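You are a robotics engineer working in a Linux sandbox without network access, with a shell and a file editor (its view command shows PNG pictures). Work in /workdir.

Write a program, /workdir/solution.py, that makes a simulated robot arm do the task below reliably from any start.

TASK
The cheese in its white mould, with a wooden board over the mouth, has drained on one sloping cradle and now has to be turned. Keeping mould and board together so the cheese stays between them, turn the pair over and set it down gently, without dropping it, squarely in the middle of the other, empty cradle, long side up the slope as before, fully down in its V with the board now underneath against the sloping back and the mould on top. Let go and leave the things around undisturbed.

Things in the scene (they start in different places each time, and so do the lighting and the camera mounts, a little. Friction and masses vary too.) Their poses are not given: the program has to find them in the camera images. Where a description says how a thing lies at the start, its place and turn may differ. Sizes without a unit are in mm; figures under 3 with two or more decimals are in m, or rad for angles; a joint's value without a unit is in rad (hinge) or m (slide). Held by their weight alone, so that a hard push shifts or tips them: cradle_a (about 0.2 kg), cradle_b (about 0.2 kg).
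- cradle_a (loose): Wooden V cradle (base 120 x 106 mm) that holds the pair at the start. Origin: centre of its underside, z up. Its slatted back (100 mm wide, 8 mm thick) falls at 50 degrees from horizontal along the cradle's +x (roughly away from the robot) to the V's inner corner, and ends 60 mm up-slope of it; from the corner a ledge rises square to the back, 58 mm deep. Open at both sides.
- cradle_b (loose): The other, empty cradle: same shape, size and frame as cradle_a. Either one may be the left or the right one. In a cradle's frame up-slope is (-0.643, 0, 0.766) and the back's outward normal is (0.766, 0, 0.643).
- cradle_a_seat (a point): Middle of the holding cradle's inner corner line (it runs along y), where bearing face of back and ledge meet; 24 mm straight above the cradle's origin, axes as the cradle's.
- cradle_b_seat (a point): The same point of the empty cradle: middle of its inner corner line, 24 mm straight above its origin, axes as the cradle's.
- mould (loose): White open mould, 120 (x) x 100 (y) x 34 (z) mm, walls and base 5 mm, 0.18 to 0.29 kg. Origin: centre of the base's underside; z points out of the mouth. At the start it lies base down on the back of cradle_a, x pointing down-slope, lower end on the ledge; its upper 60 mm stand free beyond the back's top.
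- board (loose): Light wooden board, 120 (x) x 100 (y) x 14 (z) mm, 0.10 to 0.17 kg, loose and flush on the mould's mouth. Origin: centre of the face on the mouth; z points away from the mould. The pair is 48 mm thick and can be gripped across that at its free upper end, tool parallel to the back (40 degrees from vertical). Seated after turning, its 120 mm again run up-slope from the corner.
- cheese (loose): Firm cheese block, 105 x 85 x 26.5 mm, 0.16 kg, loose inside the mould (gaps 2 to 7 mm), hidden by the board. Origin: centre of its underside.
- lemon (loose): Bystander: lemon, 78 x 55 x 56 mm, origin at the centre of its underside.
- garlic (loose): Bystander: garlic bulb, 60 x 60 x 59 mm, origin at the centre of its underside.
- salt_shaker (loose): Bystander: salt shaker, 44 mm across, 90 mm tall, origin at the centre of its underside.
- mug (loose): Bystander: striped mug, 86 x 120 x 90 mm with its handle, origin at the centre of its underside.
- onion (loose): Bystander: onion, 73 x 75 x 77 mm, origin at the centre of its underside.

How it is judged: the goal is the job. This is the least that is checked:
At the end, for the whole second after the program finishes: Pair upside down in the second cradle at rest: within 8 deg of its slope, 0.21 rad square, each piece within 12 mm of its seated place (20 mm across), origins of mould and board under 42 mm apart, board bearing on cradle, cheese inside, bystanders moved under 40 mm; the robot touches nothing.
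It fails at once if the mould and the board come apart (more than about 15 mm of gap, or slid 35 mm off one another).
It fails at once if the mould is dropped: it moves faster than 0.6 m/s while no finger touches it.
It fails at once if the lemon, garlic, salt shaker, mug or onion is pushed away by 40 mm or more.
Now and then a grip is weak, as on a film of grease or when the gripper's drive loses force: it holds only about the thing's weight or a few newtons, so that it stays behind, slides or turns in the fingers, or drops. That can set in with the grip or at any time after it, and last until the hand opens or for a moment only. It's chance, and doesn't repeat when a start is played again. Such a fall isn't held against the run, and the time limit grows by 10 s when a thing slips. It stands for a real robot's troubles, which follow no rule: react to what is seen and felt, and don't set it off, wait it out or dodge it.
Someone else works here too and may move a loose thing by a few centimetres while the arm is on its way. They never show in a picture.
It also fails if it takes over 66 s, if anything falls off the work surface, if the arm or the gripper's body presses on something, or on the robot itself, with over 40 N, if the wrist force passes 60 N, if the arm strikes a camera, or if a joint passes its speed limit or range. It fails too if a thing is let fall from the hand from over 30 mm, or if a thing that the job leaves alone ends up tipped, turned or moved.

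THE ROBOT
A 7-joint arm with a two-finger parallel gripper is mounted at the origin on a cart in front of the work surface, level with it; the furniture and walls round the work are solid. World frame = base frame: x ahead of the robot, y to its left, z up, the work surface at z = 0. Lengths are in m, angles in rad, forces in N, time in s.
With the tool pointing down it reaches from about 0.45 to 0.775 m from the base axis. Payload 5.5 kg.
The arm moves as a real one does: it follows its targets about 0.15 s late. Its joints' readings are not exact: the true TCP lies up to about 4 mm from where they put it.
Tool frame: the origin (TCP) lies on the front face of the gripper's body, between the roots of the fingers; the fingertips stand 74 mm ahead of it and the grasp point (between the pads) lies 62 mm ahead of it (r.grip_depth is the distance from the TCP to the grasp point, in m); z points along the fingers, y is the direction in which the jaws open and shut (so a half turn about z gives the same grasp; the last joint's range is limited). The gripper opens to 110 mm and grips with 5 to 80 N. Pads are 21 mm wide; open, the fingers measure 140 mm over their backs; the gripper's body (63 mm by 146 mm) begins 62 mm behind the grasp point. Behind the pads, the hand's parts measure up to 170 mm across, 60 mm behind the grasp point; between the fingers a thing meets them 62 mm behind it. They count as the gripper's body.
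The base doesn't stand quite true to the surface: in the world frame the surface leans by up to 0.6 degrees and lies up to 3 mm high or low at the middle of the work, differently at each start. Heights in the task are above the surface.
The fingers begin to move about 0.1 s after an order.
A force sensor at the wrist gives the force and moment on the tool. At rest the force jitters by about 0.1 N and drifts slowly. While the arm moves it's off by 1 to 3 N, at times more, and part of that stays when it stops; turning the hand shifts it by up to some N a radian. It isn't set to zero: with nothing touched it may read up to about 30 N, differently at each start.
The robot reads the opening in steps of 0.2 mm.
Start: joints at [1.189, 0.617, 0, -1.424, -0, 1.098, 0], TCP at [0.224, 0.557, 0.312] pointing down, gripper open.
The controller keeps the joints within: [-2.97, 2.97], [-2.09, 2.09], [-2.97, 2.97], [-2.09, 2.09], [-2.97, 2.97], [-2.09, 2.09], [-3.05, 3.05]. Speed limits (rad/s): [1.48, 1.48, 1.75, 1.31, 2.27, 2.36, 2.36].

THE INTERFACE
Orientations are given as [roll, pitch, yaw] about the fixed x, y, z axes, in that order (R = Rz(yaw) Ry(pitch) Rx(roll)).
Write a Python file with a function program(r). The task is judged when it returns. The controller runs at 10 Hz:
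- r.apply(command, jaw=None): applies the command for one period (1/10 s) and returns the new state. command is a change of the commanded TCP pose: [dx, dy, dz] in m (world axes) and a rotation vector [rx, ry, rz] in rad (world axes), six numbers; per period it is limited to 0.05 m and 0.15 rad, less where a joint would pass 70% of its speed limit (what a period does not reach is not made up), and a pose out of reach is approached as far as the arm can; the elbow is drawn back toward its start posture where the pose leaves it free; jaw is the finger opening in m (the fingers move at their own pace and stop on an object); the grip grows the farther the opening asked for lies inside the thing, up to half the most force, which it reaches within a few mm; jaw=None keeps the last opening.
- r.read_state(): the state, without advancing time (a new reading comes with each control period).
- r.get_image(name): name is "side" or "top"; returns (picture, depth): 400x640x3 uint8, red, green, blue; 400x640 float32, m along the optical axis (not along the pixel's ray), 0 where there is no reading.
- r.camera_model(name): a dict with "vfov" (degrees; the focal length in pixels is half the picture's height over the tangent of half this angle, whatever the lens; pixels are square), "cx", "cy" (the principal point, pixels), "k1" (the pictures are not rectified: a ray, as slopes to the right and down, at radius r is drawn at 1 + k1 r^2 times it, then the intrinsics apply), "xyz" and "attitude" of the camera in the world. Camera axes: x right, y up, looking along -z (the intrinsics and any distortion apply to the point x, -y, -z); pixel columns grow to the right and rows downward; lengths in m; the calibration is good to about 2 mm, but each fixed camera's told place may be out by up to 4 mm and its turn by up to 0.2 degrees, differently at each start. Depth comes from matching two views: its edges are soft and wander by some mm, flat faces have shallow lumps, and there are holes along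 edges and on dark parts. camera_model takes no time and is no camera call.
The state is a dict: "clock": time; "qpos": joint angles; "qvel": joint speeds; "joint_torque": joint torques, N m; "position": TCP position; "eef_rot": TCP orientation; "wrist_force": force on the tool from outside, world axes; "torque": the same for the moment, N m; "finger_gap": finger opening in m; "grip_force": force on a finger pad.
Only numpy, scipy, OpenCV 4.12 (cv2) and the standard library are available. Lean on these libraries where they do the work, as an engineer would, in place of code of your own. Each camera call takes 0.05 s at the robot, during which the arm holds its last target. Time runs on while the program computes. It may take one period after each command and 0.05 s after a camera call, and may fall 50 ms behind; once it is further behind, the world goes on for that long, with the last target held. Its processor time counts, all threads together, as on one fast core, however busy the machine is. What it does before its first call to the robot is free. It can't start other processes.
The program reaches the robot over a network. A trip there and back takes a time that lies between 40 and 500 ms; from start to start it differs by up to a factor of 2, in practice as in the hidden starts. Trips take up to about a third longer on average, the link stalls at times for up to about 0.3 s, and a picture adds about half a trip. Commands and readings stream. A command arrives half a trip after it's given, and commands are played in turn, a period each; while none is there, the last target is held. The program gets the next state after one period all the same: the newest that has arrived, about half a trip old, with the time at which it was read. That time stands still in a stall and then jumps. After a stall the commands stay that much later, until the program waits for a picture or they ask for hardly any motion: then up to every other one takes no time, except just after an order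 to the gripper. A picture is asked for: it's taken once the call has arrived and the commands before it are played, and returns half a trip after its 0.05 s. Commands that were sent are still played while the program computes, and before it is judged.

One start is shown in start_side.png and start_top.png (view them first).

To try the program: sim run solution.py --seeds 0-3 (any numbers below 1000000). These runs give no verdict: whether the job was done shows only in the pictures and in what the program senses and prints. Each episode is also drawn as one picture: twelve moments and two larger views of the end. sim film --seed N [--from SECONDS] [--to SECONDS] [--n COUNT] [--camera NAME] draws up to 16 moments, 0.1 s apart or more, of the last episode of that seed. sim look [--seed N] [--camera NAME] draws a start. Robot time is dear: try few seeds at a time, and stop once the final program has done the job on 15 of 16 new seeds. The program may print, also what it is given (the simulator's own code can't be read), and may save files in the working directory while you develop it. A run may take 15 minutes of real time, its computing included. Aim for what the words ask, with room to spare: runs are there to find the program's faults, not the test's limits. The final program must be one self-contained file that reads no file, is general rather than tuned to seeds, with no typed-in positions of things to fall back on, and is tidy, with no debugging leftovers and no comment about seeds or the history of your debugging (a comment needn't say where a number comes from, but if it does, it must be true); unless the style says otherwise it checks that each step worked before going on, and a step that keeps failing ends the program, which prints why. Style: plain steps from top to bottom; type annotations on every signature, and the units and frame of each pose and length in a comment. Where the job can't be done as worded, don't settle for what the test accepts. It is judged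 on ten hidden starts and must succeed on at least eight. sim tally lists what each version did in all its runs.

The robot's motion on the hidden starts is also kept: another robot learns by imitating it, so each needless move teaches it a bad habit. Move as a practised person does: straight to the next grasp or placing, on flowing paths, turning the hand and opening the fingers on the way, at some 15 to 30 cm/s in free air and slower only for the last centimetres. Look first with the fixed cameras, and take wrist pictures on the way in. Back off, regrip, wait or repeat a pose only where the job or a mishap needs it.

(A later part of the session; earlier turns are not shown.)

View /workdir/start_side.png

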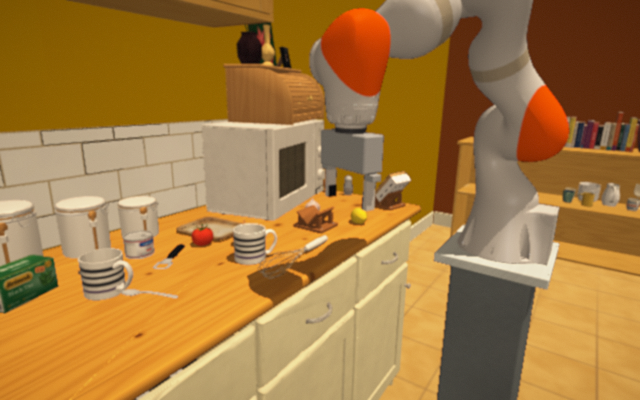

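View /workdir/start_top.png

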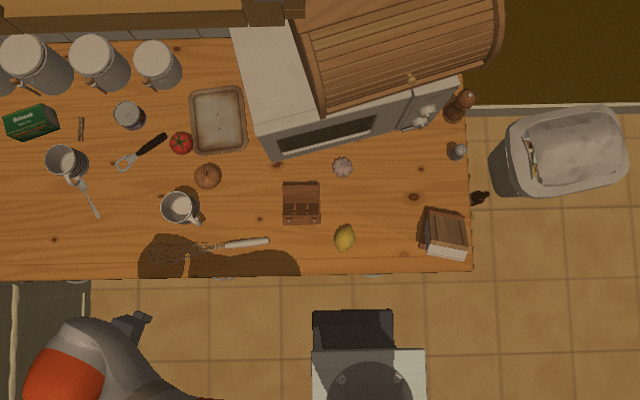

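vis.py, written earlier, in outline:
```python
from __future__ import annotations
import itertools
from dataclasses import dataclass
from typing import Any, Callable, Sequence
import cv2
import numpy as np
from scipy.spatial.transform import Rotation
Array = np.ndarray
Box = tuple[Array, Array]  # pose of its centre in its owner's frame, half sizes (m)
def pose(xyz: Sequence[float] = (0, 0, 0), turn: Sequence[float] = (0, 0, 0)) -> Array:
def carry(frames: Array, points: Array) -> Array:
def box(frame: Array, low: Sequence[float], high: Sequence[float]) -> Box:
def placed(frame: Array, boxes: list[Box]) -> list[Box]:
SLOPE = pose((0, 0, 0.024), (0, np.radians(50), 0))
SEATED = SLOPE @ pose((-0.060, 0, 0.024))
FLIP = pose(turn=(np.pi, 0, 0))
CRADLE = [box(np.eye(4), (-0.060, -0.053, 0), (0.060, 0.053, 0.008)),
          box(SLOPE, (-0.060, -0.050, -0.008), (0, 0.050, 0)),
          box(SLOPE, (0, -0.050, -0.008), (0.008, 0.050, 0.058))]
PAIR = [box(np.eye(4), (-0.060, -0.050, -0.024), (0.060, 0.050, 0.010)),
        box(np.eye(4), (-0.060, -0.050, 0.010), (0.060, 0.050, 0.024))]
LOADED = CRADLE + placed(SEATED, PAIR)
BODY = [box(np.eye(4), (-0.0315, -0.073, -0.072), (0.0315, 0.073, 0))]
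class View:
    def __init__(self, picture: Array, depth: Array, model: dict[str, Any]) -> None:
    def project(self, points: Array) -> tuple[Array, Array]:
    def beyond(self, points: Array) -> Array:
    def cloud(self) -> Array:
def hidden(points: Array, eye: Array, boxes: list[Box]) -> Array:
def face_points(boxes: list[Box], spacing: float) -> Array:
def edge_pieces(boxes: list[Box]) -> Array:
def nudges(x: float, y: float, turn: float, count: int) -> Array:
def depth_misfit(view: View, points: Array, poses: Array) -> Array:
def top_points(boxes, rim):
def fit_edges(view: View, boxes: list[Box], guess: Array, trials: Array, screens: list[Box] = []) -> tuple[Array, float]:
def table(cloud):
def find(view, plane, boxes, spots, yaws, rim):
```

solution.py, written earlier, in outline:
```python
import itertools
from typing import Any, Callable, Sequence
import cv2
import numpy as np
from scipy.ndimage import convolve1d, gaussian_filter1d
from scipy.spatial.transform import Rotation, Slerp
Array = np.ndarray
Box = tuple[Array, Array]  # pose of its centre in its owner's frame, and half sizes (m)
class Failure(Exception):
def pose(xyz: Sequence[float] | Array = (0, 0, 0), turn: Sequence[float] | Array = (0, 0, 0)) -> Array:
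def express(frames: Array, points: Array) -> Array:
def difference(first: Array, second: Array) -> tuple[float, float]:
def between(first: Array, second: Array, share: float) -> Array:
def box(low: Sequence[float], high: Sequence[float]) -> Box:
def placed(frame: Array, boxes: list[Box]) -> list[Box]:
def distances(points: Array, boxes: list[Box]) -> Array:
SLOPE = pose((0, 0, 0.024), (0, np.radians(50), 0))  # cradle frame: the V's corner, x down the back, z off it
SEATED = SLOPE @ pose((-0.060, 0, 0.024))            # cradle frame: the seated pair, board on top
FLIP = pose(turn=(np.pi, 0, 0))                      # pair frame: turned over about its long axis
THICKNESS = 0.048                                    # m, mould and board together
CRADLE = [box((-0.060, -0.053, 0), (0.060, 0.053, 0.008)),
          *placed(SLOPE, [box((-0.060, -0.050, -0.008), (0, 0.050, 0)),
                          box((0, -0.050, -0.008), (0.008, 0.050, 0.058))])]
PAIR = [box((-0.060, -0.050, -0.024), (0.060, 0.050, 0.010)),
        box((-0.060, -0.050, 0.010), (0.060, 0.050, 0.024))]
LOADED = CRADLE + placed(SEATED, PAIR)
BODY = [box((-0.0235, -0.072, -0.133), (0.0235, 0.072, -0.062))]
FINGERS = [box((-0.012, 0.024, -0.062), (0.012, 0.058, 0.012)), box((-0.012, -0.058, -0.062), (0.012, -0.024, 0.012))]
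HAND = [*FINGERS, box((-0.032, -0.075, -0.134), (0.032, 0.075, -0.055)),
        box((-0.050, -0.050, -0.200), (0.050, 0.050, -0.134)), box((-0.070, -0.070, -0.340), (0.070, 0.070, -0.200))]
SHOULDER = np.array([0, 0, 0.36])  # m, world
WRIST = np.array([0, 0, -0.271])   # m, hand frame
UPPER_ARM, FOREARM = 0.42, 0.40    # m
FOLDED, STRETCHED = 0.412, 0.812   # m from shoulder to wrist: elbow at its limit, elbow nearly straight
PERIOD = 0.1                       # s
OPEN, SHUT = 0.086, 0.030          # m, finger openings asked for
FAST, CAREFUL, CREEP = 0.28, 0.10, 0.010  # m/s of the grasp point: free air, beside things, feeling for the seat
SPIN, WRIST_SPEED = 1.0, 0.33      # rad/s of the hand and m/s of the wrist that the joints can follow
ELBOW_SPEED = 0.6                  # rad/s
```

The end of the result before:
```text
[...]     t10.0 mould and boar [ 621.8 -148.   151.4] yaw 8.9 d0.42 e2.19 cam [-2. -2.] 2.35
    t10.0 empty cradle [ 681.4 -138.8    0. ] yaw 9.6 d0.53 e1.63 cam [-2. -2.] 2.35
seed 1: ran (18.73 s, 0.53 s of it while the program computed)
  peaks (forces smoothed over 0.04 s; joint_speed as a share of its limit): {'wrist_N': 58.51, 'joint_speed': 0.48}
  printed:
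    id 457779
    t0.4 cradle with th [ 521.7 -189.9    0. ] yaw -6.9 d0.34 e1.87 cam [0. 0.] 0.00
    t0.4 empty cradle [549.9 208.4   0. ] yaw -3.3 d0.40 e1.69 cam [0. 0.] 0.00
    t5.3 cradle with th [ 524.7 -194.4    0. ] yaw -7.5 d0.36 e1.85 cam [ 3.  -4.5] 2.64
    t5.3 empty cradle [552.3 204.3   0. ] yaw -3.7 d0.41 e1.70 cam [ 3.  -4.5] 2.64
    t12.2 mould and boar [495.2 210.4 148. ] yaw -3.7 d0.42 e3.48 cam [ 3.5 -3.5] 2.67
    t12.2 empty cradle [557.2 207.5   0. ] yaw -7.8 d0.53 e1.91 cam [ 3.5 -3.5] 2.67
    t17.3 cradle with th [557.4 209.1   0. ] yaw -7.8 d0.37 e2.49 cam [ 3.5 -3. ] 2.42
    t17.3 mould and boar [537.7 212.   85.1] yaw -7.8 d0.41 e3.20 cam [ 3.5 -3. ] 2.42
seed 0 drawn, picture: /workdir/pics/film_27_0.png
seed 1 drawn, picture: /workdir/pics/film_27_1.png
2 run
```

```bash
cd /workdir; cat > lg.py <<'E'
import pickle,sys,numpy as np,cv2
from solution import *
from vis import draw
np.set_printoptions(suppress=True,linewidth=200,precision=1)
L=pickle.load(open('data/r_%s.pkl'%sys.argv[1],'rb'))
if len(sys.argv)>2:
    p=L['steps'][0][2]['position'].copy()
    for c,j,s,n in L['steps']:
        p=p+c[:3]
        if float(sys.argv[2])<=s['clock']<=float(sys.argv[3]): print('%.2f'%s['clock'],n,'cmd',p*1e3,'pos',s['position']*1e3,'F',s['wrist_force'],'M',s['torque']*100,'jaw',j,'%.1f %.1f'%(s['finger_gap']*1e3,s['grip_force']))
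T=[]
for i,name,b,X,eye,scr in L['fits']:
    if name=='body' or i==0: continue
    v=View(*L['imgs'][i][0],L['m']); v.eye=eye; pc=edge_pieces(b); w=express(X,pc)
    T.append(draw(v,X,pc[~(hidden(w,v.eye,placed(X,b)+scr)|(v.beyond(w)<-.035)).any(1)],4,50))
while len(T)%4: T.append(T[0]*0)
if T: cv2.imwrite('a.png',np.vstack([np.hstack(T[i:i+4]) for i in range(0,len(T),4)]))
E
python3 lg.py 444288 10.5 20 | cut -c1-150; python3 lg.py 457779 5.5 17 | cut -c1-150
```

View /workdir/a.png

View /workdir/pics/film_27_1.png

```text
10.55 3 cmd [ 614.2 -202.8  174.6] pos [ 592.  -205.8  197.6] F [  6.6   5.8 -22.7] M [-236.7   72.8  -14.3] jaw 0.03 47.9 40.0
10.68 3 cmd [ 620.7 -202.   166.8] pos [ 595.7 -205.4  193.8] F [  7.1   5.6 -22.1] M [-237.7   71.1  -15.3] jaw 0.03 47.9 40.0
10.76 3 cmd [ 625.4 -201.4  159.4] pos [ 599.1 -204.9  190.4] F [  5.7   5.1 -22.1] M [-236.8   72.1  -13.9] jaw 0.03 47.9 40.0
10.88 3 cmd [ 628.6 -200.9  153. ] pos [ 605.4 -204.1  183.8] F [  6.1   5.3 -23.2] M [-238.2   71.5  -14.6] jaw 0.03 47.9 40.0
10.99 3 cmd [ 630.1 -200.7  147.8] pos [ 612.6 -203.1  175.9] F [  6.9   5.7 -23.6] M [-239.9   68.9  -18.7] jaw 0.03 47.9 40.0
11.08 3 cmd [ 630.6 -200.7  144.1] pos [ 618.3 -202.4  169.1] F [  7.2   5.3 -24.5] M [-242.3   68.5  -19.7] jaw 0.03 47.9 40.0
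11.16 3 cmd [ 630.6 -200.7  141.8] pos [ 622.3 -201.8  163.6] F [  6.7   6.6 -24.2] M [-242.    67.3  -21.3] jaw 0.03 47.9 40.0
11.29 3 cmd [ 630.6 -200.7  140.6] pos [ 627.2 -201.2  154.5] F [  6.7   5.3 -23.9] M [-246.5   68.   -19.6] jaw 0.03 47.9 40.0
11.39 3 cmd [ 630.6 -200.7  140.2] pos [ 629.3 -200.8  149.1] F [  7.2   5.8 -23.9] M [-243.1   68.2  -20. ] jaw 0.03 47.9 40.0
11.46 3 cmd [ 630.6 -200.7  139.2] pos [ 630.  -200.8  146.3] F [  7.7   5.5 -24.4] M [-245.8   68.2  -19.9] jaw 0.03 47.9 40.0
11.59 3 cmd [ 630.6 -200.7  138.2] pos [ 630.4 -200.7  142.4] F [  7.    6.2 -23.6] M [-243.1   69.5  -18.9] jaw 0.03 47.9 40.0
11.68 3 cmd [ 630.6 -200.7  137.2] pos [ 630.5 -200.7  141. ] F [  7.1   5.6 -23.3] M [-243.7   68.6  -18.1] jaw 0.03 47.9 40.0
11.78 3 cmd [ 630.6 -200.7  136.2] pos [ 630.5 -200.7  140.2] F [  7.3   5.7 -23.2] M [-240.8   66.9  -18.4] jaw 0.03 47.9 40.0
11.89 3 cmd [ 630.6 -200.7  135.2] pos [ 630.5 -200.7  139.2] F [  7.6   5.4 -23.8] M [-242.    66.2  -18.7] jaw 0.03 47.9 40.0
11.98 3 cmd [ 630.6 -200.7  134.2] pos [ 630.5 -200.7  138.3] F [  7.5   5.8 -23.5] M [-241.9   67.1  -18.8] jaw 0.03 47.9 40.0
12.09 3 cmd [ 630.6 -200.7  133.2] pos [ 630.5 -200.7  137.2] F [  7.5   5.9 -23.5] M [-241.1   67.6  -18.5] jaw 0.03 47.9 40.0
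12.18 3 cmd [ 630.6 -200.7  132.2] pos [ 630.5 -200.7  136.3] F [  6.5   5.9 -22.1] M [-222.7   65.4   -8.2] jaw 0.03 47.9 40.0
12.27 3 cmd [ 630.6 -200.7  131.2] pos [ 630.5 -200.7  135.6] F [  4.6   5.4 -14.2] M [-113.3   27.    15.1] jaw 0.03 47.9 39.9
12.38 3 cmd [ 630.6 -200.7  131.2] pos [ 630.7 -200.6  135.3] F [1.2 3.6 2.8] M [103.6 -18.5  50.5] jaw 0.03 47.9 39.9
12.49 3 cmd [ 630.6 -200.7  131.2] pos [ 630.9 -200.5  135. ] F [-1.4  1.5 18.5] M [324.9 -74.2  74.4] jaw 0.03 47.9 40.0
5.53 2 cmd [ 404.6 -296.4  185.2] pos [ 402.3 -298.5  187.1] F [-2.1 -8.  -5.2] M [-103.    74.2    4.4] jaw 0.086 86.0 0.0
5.62 2 cmd [ 407.9 -293.2  182.4] pos [ 402.3 -298.5  187.1] F [-2.2 -7.9 -5.2] M [-103.    73.3    2.7] jaw 0.086 86.0 0.0
5.74 2 cmd [ 412.5 -288.5  178.5] pos [ 402.4 -298.4  186.9] F [-2.5 -7.8 -5.2] M [-102.8   73.9    4. ] jaw 0.086 86.0 0.0
5.84 2 cmd [ 418.4 -282.3  173.4] pos [ 403.1 -297.7  186.3] F [-2.3 -8.4 -5.2] M [-103.3   74.     4.5] jaw 0.086 86.0 0.0
5.93 2 cmd [ 424.8 -275.1  167.7] pos [ 404.7 -296.3  185. ] F [-2.7 -8.3 -5.5] M [-104.3   73.5    5.4] jaw 0.086 86.0 0.0
6.03 2 cmd [ 431.3 -267.5  161.9] pos [ 407.5 -293.6  182.7] F [-2.5 -8.8 -5.4] M [-102.9   74.2    4.8] jaw 0.086 86.0 0.0
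6.12 2 cmd [ 437.5 -260.   156.2] pos [ 411.8 -289.3  179. ] F [-2.6 -8.1 -5.5] M [-103.8   74.8    5.6] jaw 0.086 86.0 0.0
6.24 2 cmd [ 443.1 -252.9  151.1] pos [ 418.2 -282.5  173.4] F [-2.8 -7.6 -4.8] M [-102.6   74.3    5.1] jaw 0.086 86.0 0.0
6.34 2 cmd [ 447.8 -246.9  146.7] pos [ 424.4 -275.5  167.9] F [-3.3 -8.5 -6.4] M [-102.7   74.2    4.3] jaw 0.086 86.0 0.0
6.43 2 cmd [ 451.4 -242.4  143.3] pos [ 430.3 -268.7  162.7] F [-1.7 -7.4 -5.4] M [-104.2   74.4    3.5] jaw 0.086 86.0 0.0
6.48 2 cmd [ 453.8 -239.4  141.1] pos [ 433.4 -265.   159.9] F [-2.  -8.5 -6.5] M [-103.1   75.6    3.4] jaw 0.086 86.0 0.0
6.62 2 cmd [ 455.  -237.9  140. ] pos [ 441.5 -254.9  152.4] F [-1.7 -8.  -5.9] M [-101.1   75.3    4.1] jaw 0.086 86.0 0.0
6.73 2 cmd [ 455.4 -237.4  139.7] pos [ 446.7 -248.3  147.6] F [-2.4 -9.  -5.2] M [-102.5   74.3    3.5] jaw 0.086 86.0 0.0
6.83 2 cmd [ 455.4 -237.4  139.7] pos [ 450.5 -243.6  144.2] F [-2.4 -7.4 -7.1] M [-103.8   74.8    5.4] jaw 0.03 86.0 0.0
6.94 2 cmd [ 455.4 -237.4  139.7] pos [ 453.1 -240.2  141.7] F [-2.1 -7.5 -5.6] M [-102.3   75.9    3. ] jaw 0.03 86.0 0.0
7.02 2 cmd [ 455.4 -237.4  139.7] pos [ 454.2 -238.8  140.7] F [-1.8 -8.1 -5.7] M [-103.3   76.2    3.6] jaw 0.03 86.0 0.0
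7.12 2 cmd [ 455.4 -237.4  139.7] pos [ 455.1 -237.8  139.9] F [-2.4 -8.  -5.4] M [-101.9   74.4    4.7] jaw 0.03 85.6 0.0
7.22 2 cmd [ 455.4 -237.4  139.7] pos [ 455.3 -237.5  139.7] F [-2.4 -8.5 -5.8] M [-102.8   75.2    4.3] jaw 0.03 56.9 0.0
7.33 2 cmd [ 455.4 -237.4  139.7] pos [ 455.3 -237.5  139.4] F [ -2.2  -8.3 -10.5] M [-169.7  126.5   -1.1] jaw 0.03 47.9 40.0
7.44 2 cmd [ 455.  -237.4  140.2] pos [ 455.3 -237.5  139.4] F [ -2.7  -8.5 -10.9] M [-174.4  134.     3.3] jaw 0.03 47.9 40.0
7.53 2 cmd [ 454.  -237.2  141.9] pos [ 455.3 -237.5  139.4] F [ -2.7  -8.3 -11.4] M [-175.9  137.6    4.9] jaw 0.03 47.9 40.0
7.64 2 cmd [ 451.9 -237.   145.4] pos [ 455.3 -237.5  139.4] F [ -2.7  -8.4 -11.2] M [-176.8  138.8    6. ] jaw 0.03 47.9 40.0
7.74 2 cmd [ 448.3 -236.5  151.2] pos [ 455.2 -237.5  139.5] F [ -2.5  -8.5 -10.9] M [-176.4  138.8    4.3] jaw 0.03 47.9 40.0
7.82 2 cmd [ 442.9 -235.8  159.9] pos [ 455.  -237.5  139.9] F [ -2.6  -8.3 -10.8] M [-178.4  139.4    3.5] jaw 0.03 47.9 40.0
7.92 2 cmd [ 436.9 -234.1  171.3] pos [ 454.  -237.3  141.5] F [ -2.3  -8.8 -11.5] M [-179.7  140.     3.1] jaw 0.03 47.9 40.0
8.04 2 cmd [ 431.5 -230.8  184.5] pos [ 451.7 -237.   145.2] F [ -2.5  -8.1 -12.2] M [-179.4  140.9    2.3] jaw 0.03 47.9 40.0
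8.14 2 cmd [ 428.2 -225.2  198.5] pos [ 448.2 -236.6  150.9] F [ -1.6  -7.9 -11.6] M [-180.5  141.1    1.6] jaw 0.03 47.9 40.0
8.24 2 cmd [ 427.3 -217.2  212.1] pos [ 443.4 -235.8  159.2] F [ -2.6  -7.8 -12.7] M [-181.7  141.     2.8] jaw 0.03 47.9 40.0
8.33 2 cmd [ 429.1 -206.8  224.2] pos [ 438.3 -234.3  169. ] F [ -2.9  -8.8 -12. ] M [-181.9  140.6    2.7] jaw 0.03 47.9 40.0
8.43 2 cmd [ 433.  -194.5  234.3] pos [ 433.5 -231.6  180.4] F [ -2.7  -9.  -11.7] M [-182.3  138.8    5. ] jaw 0.03 47.9 40.0
8.54 2 cmd [ 437.7 -180.9  242.6] pos [ 429.4 -225.6  196.1] F [ -3.3  -8.3 -12.4] M [-181.4  132.     4.4] jaw 0.03 47.9 40.0
8.64 2 cmd [ 442.4 -166.9  249.3] pos [ 428.3 -217.9  209.4] F [ -3.7  -9.1 -11.4] M [-180.2  121.4    6.9] jaw 0.03 47.9 40.0
8.74 2 cmd [ 446.9 -152.4  255.1] pos [ 429.7 -208.   221.5] F [ -2.7 -10.  -11.9] M [-179.7  111.1    6.9] jaw 0.03 47.9 40.0
8.79 2 cmd [ 451.3 -137.5  260.3] pos [ 431.1 -202.2  226.9] F [ -2.1  -9.6 -11.2] M [-176.6  102.4    8.2] jaw 0.03 47.9 40.0
8.93 2 cmd [ 455.4 -122.2  265. ] pos [ 436.8 -183.9  239.8] F [ -3.5  -8.9 -12.3] M [-172.2   80.7    8. ] jaw 0.03 47.9 40.0
9.04 2 cmd [ 459.3 -106.5  269. ] pos [ 441.6 -168.8  247.5] F [ -1.5  -9.9 -11.6] M [-166.6   65.3    9.7] jaw 0.03 47.9 40.0
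9.13 2 cmd [462.9 -90.4 272.4] pos [ 445.7 -155.7  253.1] F [ -2.3  -9.3 -10.1] M [-161.4   51.6    9.3] jaw 0.03 47.9 40.0
9.24 2 cmd [466.2 -74.  275.2] pos [ 450.4 -139.7  258.9] F [ -1.   -9.4 -10.1] M [-152.3   39.1   10.5] jaw 0.03 47.9 40.0
9.33 2 cmd [469.2 -57.3 277.4] pos [ 454.2 -125.7  263.3] F [ -1.9 -10.2 -10.4] M [-141.8   26.7   11.8] jaw 0.03 47.9 40.0
9.43 2 cmd [471.9 -40.4 279.2] pos [ 457.9 -111.4  267.1] F [ -1.8  -9.3 -10.6] M [-130.2   14.7   12.1] jaw 0.03 47.9 40.0
9.50 2 cmd [474.2 -23.3 280.6] pos [460.6 -99.5 269.9] F [ -1.9  -9.9 -11.1] M [-119.3    7.    12.7] jaw 0.03 47.9 40.0
9.62 2 cmd [476.2  -6.1 281.4] pos [464.9 -79.2 273.7] F [ -1.6 -10.9  -9.4] M [-100.7   -5.6   14.1] jaw 0.03 47.9 40.0
9.70 2 cmd [477.7  11.2 281.6] pos [467.2 -66.8 275.5] F [ -0.6 -10.3  -9.4] M [-89.4 -12.5  13.7] jaw 0.03 47.9 40.0
9.80 2 cmd [478.8  28.5 281. ] pos [470.1 -50.1 277.6] F [ -0.9 -10.9  -7.9] M [-72.8 -19.9  15.8] jaw 0.03 47.9 40.0
9.94 2 cmd [479.5  45.8 279.8] pos [473.5 -26.  279.7] F [ -0.9 -10.2 -10.8] M [-47.4 -28.7  16.2] jaw 0.03 47.9 40.0
10.04 2 cmd [479.8  63.1 278. ] pos [475.5  -8.9 280.6] F [  0.7 -10.3  -9.2] M [-28.1 -32.   16. ] jaw 0.03 47.9 40.0
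10.12 2 cmd [479.8  80.3 275.9] pos [476.9   5.5 280.9] F [  0.3 -10.2  -8.8] M [-13.1 -33.5  16.3] jaw 0.03 47.9 40.0
10.22 2 cmd [479.4  97.3 273.3] pos [478.2  22.8 280.6] F [  0.  -10.1  -8.7] M [  6.9 -36.8  16.8] jaw 0.03 47.9 40.0
10.33 2 cmd [478.6 114.1 270. ] pos [479.1  41.5 279.5] F [  0.9 -10.8  -9.8] M [ 26.6 -35.5  16.5] jaw 0.03 47.9 40.0
10.43 2 cmd [477.4 130.6 265.9] pos [479.5  58.7 277.9] F [-0.1 -9.7 -8.2] M [ 47.  -33.2  16.2] jaw 0.03 47.9 40.0
10.55 2 cmd [475.9 146.9 261. ] pos [479.5  78.7 275.4] F [ -0.1 -11.  -10.1] M [ 68.7 -29.3  16.2] jaw 0.03 47.9 40.0
10.62 2 cmd [474.1 162.7 255.2] pos [479.4  90.1 273.8] F [ 1.1 -9.8 -9.9] M [ 80.7 -25.6  17.1] jaw 0.03 47.9 40.0
10.72 2 cmd [472.  178.3 248.9] pos [478.8 106.9 270.7] F [ -0.3 -10.1  -8.3] M [ 96.3 -20.6  16. ] jaw 0.03 47.9 40.0
10.84 2 cmd [469.7 193.4 242.1] pos [477.5 127.7 265.9] F [-0.9 -8.1 -8.1] M [119.9 -10.6  14.6] jaw 0.03 47.9 40.0
10.93 2 cmd [467.1 208.1 234.9] pos [476.2 142.6 261.5] F [ 0.8 -8.5 -7.6] M [133.   -2.7  14.3] jaw 0.03 47.9 40.0
11.04 2 cmd [464.4 222.4 227. ] pos [474.4 159.8 255.6] F [-0.8 -9.8 -7.6] M [148.7   8.3  13.7] jaw 0.03 47.9 40.0
11.13 2 cmd [461.7 235.3 219.2] pos [472.5 174.1 249.9] F [ 0.3 -8.3 -9.2] M [161.3  17.7  12.7] jaw 0.03 47.9 40.0
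11.25 2 cmd [459.3 246.  212. ] pos [469.9 191.9 242.1] F [ 1.5 -8.  -8.2] M [175.3  32.8  11.6] jaw 0.03 47.9 40.0
11.34 2 cmd [457.5 253.8 206.3] pos [467.6 205.4 235.5] F [ 0.4 -6.5 -8.5] M [183.8  45.2  10.5] jaw 0.03 47.9 40.0
11.42 2 cmd [456.2 259.  202.4] pos [465.6 216.2 229.8] F [  1.5  -7.5 -10.3] M [191.7  55.2  11. ] jaw 0.03 47.9 40.0
11.48 2 cmd [455.6 261.5 200.4] pos [463.8 225.2 224.6] F [ 0.3 -7.3 -9.8] M [197.3  64.7  11. ] jaw 0.03 47.9 40.0
11.60 2 cmd [455.4 262.3 199.7] pos [460.7 239.2 215.9] F [-1.2 -6.9 -9.7] M [206.7  80.5  10.9] jaw 0.03 47.9 40.0
12.22 3 cmd [456.  262.4 199.2] pos [455.3 262.4 199.5] F [ 0.6 -7.8 -8.7] M [206.4 105.7   6.7] jaw 0.03 47.9 40.0
12.31 3 cmd [457.9 262.5 197.6] pos [455.3 262.4 199.5] F [ 0.6 -7.7 -8.8] M [205.9 105.6   6.3] jaw 0.03 47.9 40.0
12.43 3 cmd [461.6 262.7 194.5] pos [455.3 262.4 199.5] F [ 0.4 -7.9 -8.7] M [205.4 107.    6.3] jaw 0.03 47.9 40.0
12.50 3 cmd [467.2 263.  189.9] pos [455.4 262.4 199.3] F [ 0.3 -7.7 -8.4] M [204.5 105.4   5.8] jaw 0.03 47.9 40.0
12.63 3 cmd [474.6 263.5 183.7] pos [456.6 262.5 198.4] F [-0.1 -7.5 -7.8] M [202.9 106.    3.5] jaw 0.03 47.9 40.0
12.73 3 cmd [482.6 263.9 176.6] pos [459.  262.6 196.4] F [-0.4 -8.1 -7.6] M [202.1 106.2   2.7] jaw 0.03 47.9 40.0
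12.82 3 cmd [489.9 264.3 169.3] pos [462.3 262.9 193.7] F [ 0.4 -7.7 -8.5] M [203.9 104.3   3.3] jaw 0.03 47.9 40.0
12.95 3 cmd [495.3 264.6 162.4] pos [469.9 263.3 187.3] F [ 1.3 -7.5 -8.4] M [210.5  99.8   9.3] jaw 0.03 47.9 40.0
13.03 3 cmd [498.9 264.8 156.2] pos [474.4 263.5 183.5] F [-0.8 -7.5 -8.1] M [207.3 100.8   3.5] jaw 0.03 47.9 40.0
13.13 3 cmd [500.6 264.9 151.2] pos [482.  264.  176.6] F [ 0.8 -6.7 -7.6] M [207.5  95.4   6.8] jaw 0.03 47.9 40.0
13.21 3 cmd [501.2 264.9 147.7] pos [487.2 264.3 171.4] F [ 1.3 -7.3 -7.7] M [211.   93.6   9.9] jaw 0.03 47.9 40.0
13.32 3 cmd [501.2 264.9 145.3] pos [493.8 264.6 163.4] F [ 1.4 -6.9 -9.4] M [213.6  91.4  10.3] jaw 0.03 47.9 40.0
13.44 3 cmd [501.2 264.9 144.2] pos [498.1 264.8 156.3] F [ 0.3 -8.  -9.5] M [215.   89.7   9.6] jaw 0.03 47.9 40.0
13.53 3 cmd [501.2 264.9 143.8] pos [499.9 264.9 151.8] F [ 0.7 -7.5 -9.4] M [215.9  89.9   9. ] jaw 0.03 47.9 40.0
13.64 3 cmd [501.2 264.9 142.8] pos [500.8 265.  147.8] F [ 0.9 -7.7 -9.7] M [216.4  90.5   8.7] jaw 0.03 47.9 40.0
13.70 3 cmd [501.2 264.9 141.8] pos [500.9 265.  146.3] F [ 0.5 -7.7 -9.9] M [216.5  90.1   7.6] jaw 0.03 47.9 40.0
13.84 3 cmd [501.2 264.9 140.8] pos [501.  265.  144.2] F [ 0.3 -7.4 -8.8] M [204.9  88.1   2.4] jaw 0.03 47.9 40.0
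13.94 3 cmd [501.2 264.9 139.8] pos [501.1 265.  143.4] F [ 0.  -7.3 -8.4] M [203.8  86.3   2.8] jaw 0.03 47.9 40.0
14.02 3 cmd [501.2 264.9 138.8] pos [501.1 265.  142.8] F [ 0.2 -7.7 -8.3] M [203.9  87.5   3. ] jaw 0.03 47.9 40.0
14.13 3 cmd [501.2 264.9 137.8] pos [501.1 265.  141.6] F [ 0.  -7.4 -8. ] M [203.7  88.3   2.2] jaw 0.03 47.9 40.0
14.22 3 cmd [501.2 264.9 136.8] pos [501.1 264.9 140.9] F [-2.1 -7.6  3.1] M [ 66.2  16.2 -28.6] jaw 0.03 47.9 40.0
14.33 3 cmd [501.2 264.9 136.8] pos [501.2 264.8 140.6] F [-5.7 -4.1 22.2] M [-176.2  -38.6  -55.1] jaw 0.03 47.9 40.0
14.44 3 cmd [501.2 264.9 136.8] pos [501.4 264.8 140.1] F [-3.5 -2.4 32.9] M [-345.4 -121.8  -15. ] jaw 0.03 47.9 40.0
14.51 3 cmd [501.2 264.9 136.8] pos [501.6 264.8 139.7] F [ 0.9 -2.6 35.7] M [-401.8 -183.7   36.3] jaw 0.03 47.9 40.0
14.64 3 cmd [501.2 264.9 136.8] pos [501.8 264.8 139.3] F [-3.4  0.9 50.9] M [-585.7 -275.6   -9.9] jaw 0.03 47.9 40.0
14.74 3 cmd [501.2 264.9 136.8] pos [501.8 264.8 139.2] F [-4.2  0.6 53. ] M [-613.1 -286.9  -19.9] jaw 0.03 47.9 40.0
14.83 3 cmd [501.2 264.9 136.8] pos [501.8 264.8 139.2] F [-4.2  0.8 53.4] M [-620.5 -285.6  -21.9] jaw 0.03 47.9 40.0
14.90 3 cmd [501.2 264.9 136.8] pos [501.8 264.8 139.2] F [-4.3  1.  53.5] M [-621.4 -291.   -22.3] jaw 0.03 47.9 40.0
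15.02 3 cmd [501.2 264.9 136.8] pos [501.8 264.8 139.2] F [-4.3  0.6 53.6] M [-623.  -292.   -22.3] jaw 0.03 47.9 40.0
15.14 3 cmd [501.2 264.9 136.8] pos [501.8 264.8 139.3] F [-4.3  1.  53.9] M [-625.5 -293.6  -23.7] jaw 0.086 47.9 40.0
15.24 3 cmd [501.2 264.9 136.8] pos [501.8 264.8 139.3] F [-4.3  1.2 54.1] M [-627.1 -294.6  -23.7] jaw 0.086 47.9 40.0
15.34 3 cmd [501.2 264.9 136.8] pos [501.8 264.8 139.3] F [-4.4  1.3 54.1] M [-628.  -294.8  -23.9] jaw 0.086 47.9 40.0
15.42 3 cmd [501.2 264.9 136.8] pos [501.9 264.9 139. ] F [ 5.1 -7.6 -1.7] M [125.2  27.9  31.9] jaw 0.086 49.3 0.0
15.53 3 cmd [501.2 264.9 136.8] pos [501.2 265.  136.9] F [ 0.5 -7.7 -3.6] M [125.8  44.4   8.1] jaw 0.086 79.6 0.0
15.62 3 cmd [500.8 265.8 137.3] pos [501.2 264.9 136.8] F [ 0.7 -7.9 -3.5] M [125.8  43.7   7.2] jaw 0.086 84.8 0.0
15.74 3 cmd [499.8 268.3 138.9] pos [501.2 264.9 136.8] F [ 0.6 -7.7 -3.5] M [125.4  44.1   8.2] jaw 0.086 86.0 0.0
15.83 3 cmd [497.8 273.3 142.2] pos [501.2 264.9 136.8] F [ 0.6 -7.8 -3.4] M [125.1  44.2   7.8] jaw 0.086 86.0 0.0
15.94 3 cmd [494.7 280.9 147. ] pos [501.1 265.1 136.9] F [ 0.8 -8.  -3.4] M [125.7  44.5   7.9] jaw 0.086 86.0 0.0
16.01 3 cmd [490.6 291.  153.5] pos [500.9 265.6 137.2] F [ 0.6 -8.5 -3.5] M [124.7  44.9   7.4] jaw 0.086 86.0 0.0
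16.14 3 cmd [485.8 302.8 161. ] pos [499.7 268.5 139.1] F [ 0.3 -8.5 -4. ] M [125.8  43.7   8.8] jaw 0.086 86.0 0.0
16.24 3 cmd [481.  314.6 168.6] pos [497.8 273.2 142.2] F [ 0.8 -7.1 -4. ] M [125.1  44.2   8. ] jaw 0.086 86.0 0.0
16.28 3 cmd [477.  324.6 175.1] pos [496.7 275.9 143.9] F [ 1.  -7.9 -4.3] M [125.5  44.2   7.4] jaw 0.086 86.0 0.0
16.43 3 cmd [473.9 332.2 179.9] pos [491.4 289.1 152.3] F [ 0.9 -7.9 -3.7] M [124.8  43.    7.7] jaw 0.086 86.0 0.0
16.54 3 cmd [471.8 337.3 183.2] pos [486.6 301.1 160. ] F [ 0.  -8.2 -3.9] M [126.1  43.9   8.8] jaw 0.086 86.0 0.0
16.64 3 cmd [470.8 339.8 184.8] pos [482.1 312.4 167.2] F [ 1.  -7.9 -3. ] M [125.4  43.4   8.3] jaw 0.086 86.0 0.0
16.74 3 cmd [470.5 340.6 185.3] pos [478.  322.4 173.6] F [ 0.5 -6.2 -2.9] M [125.7  44.5   7.9] jaw 0.086 86.0 0.0
```

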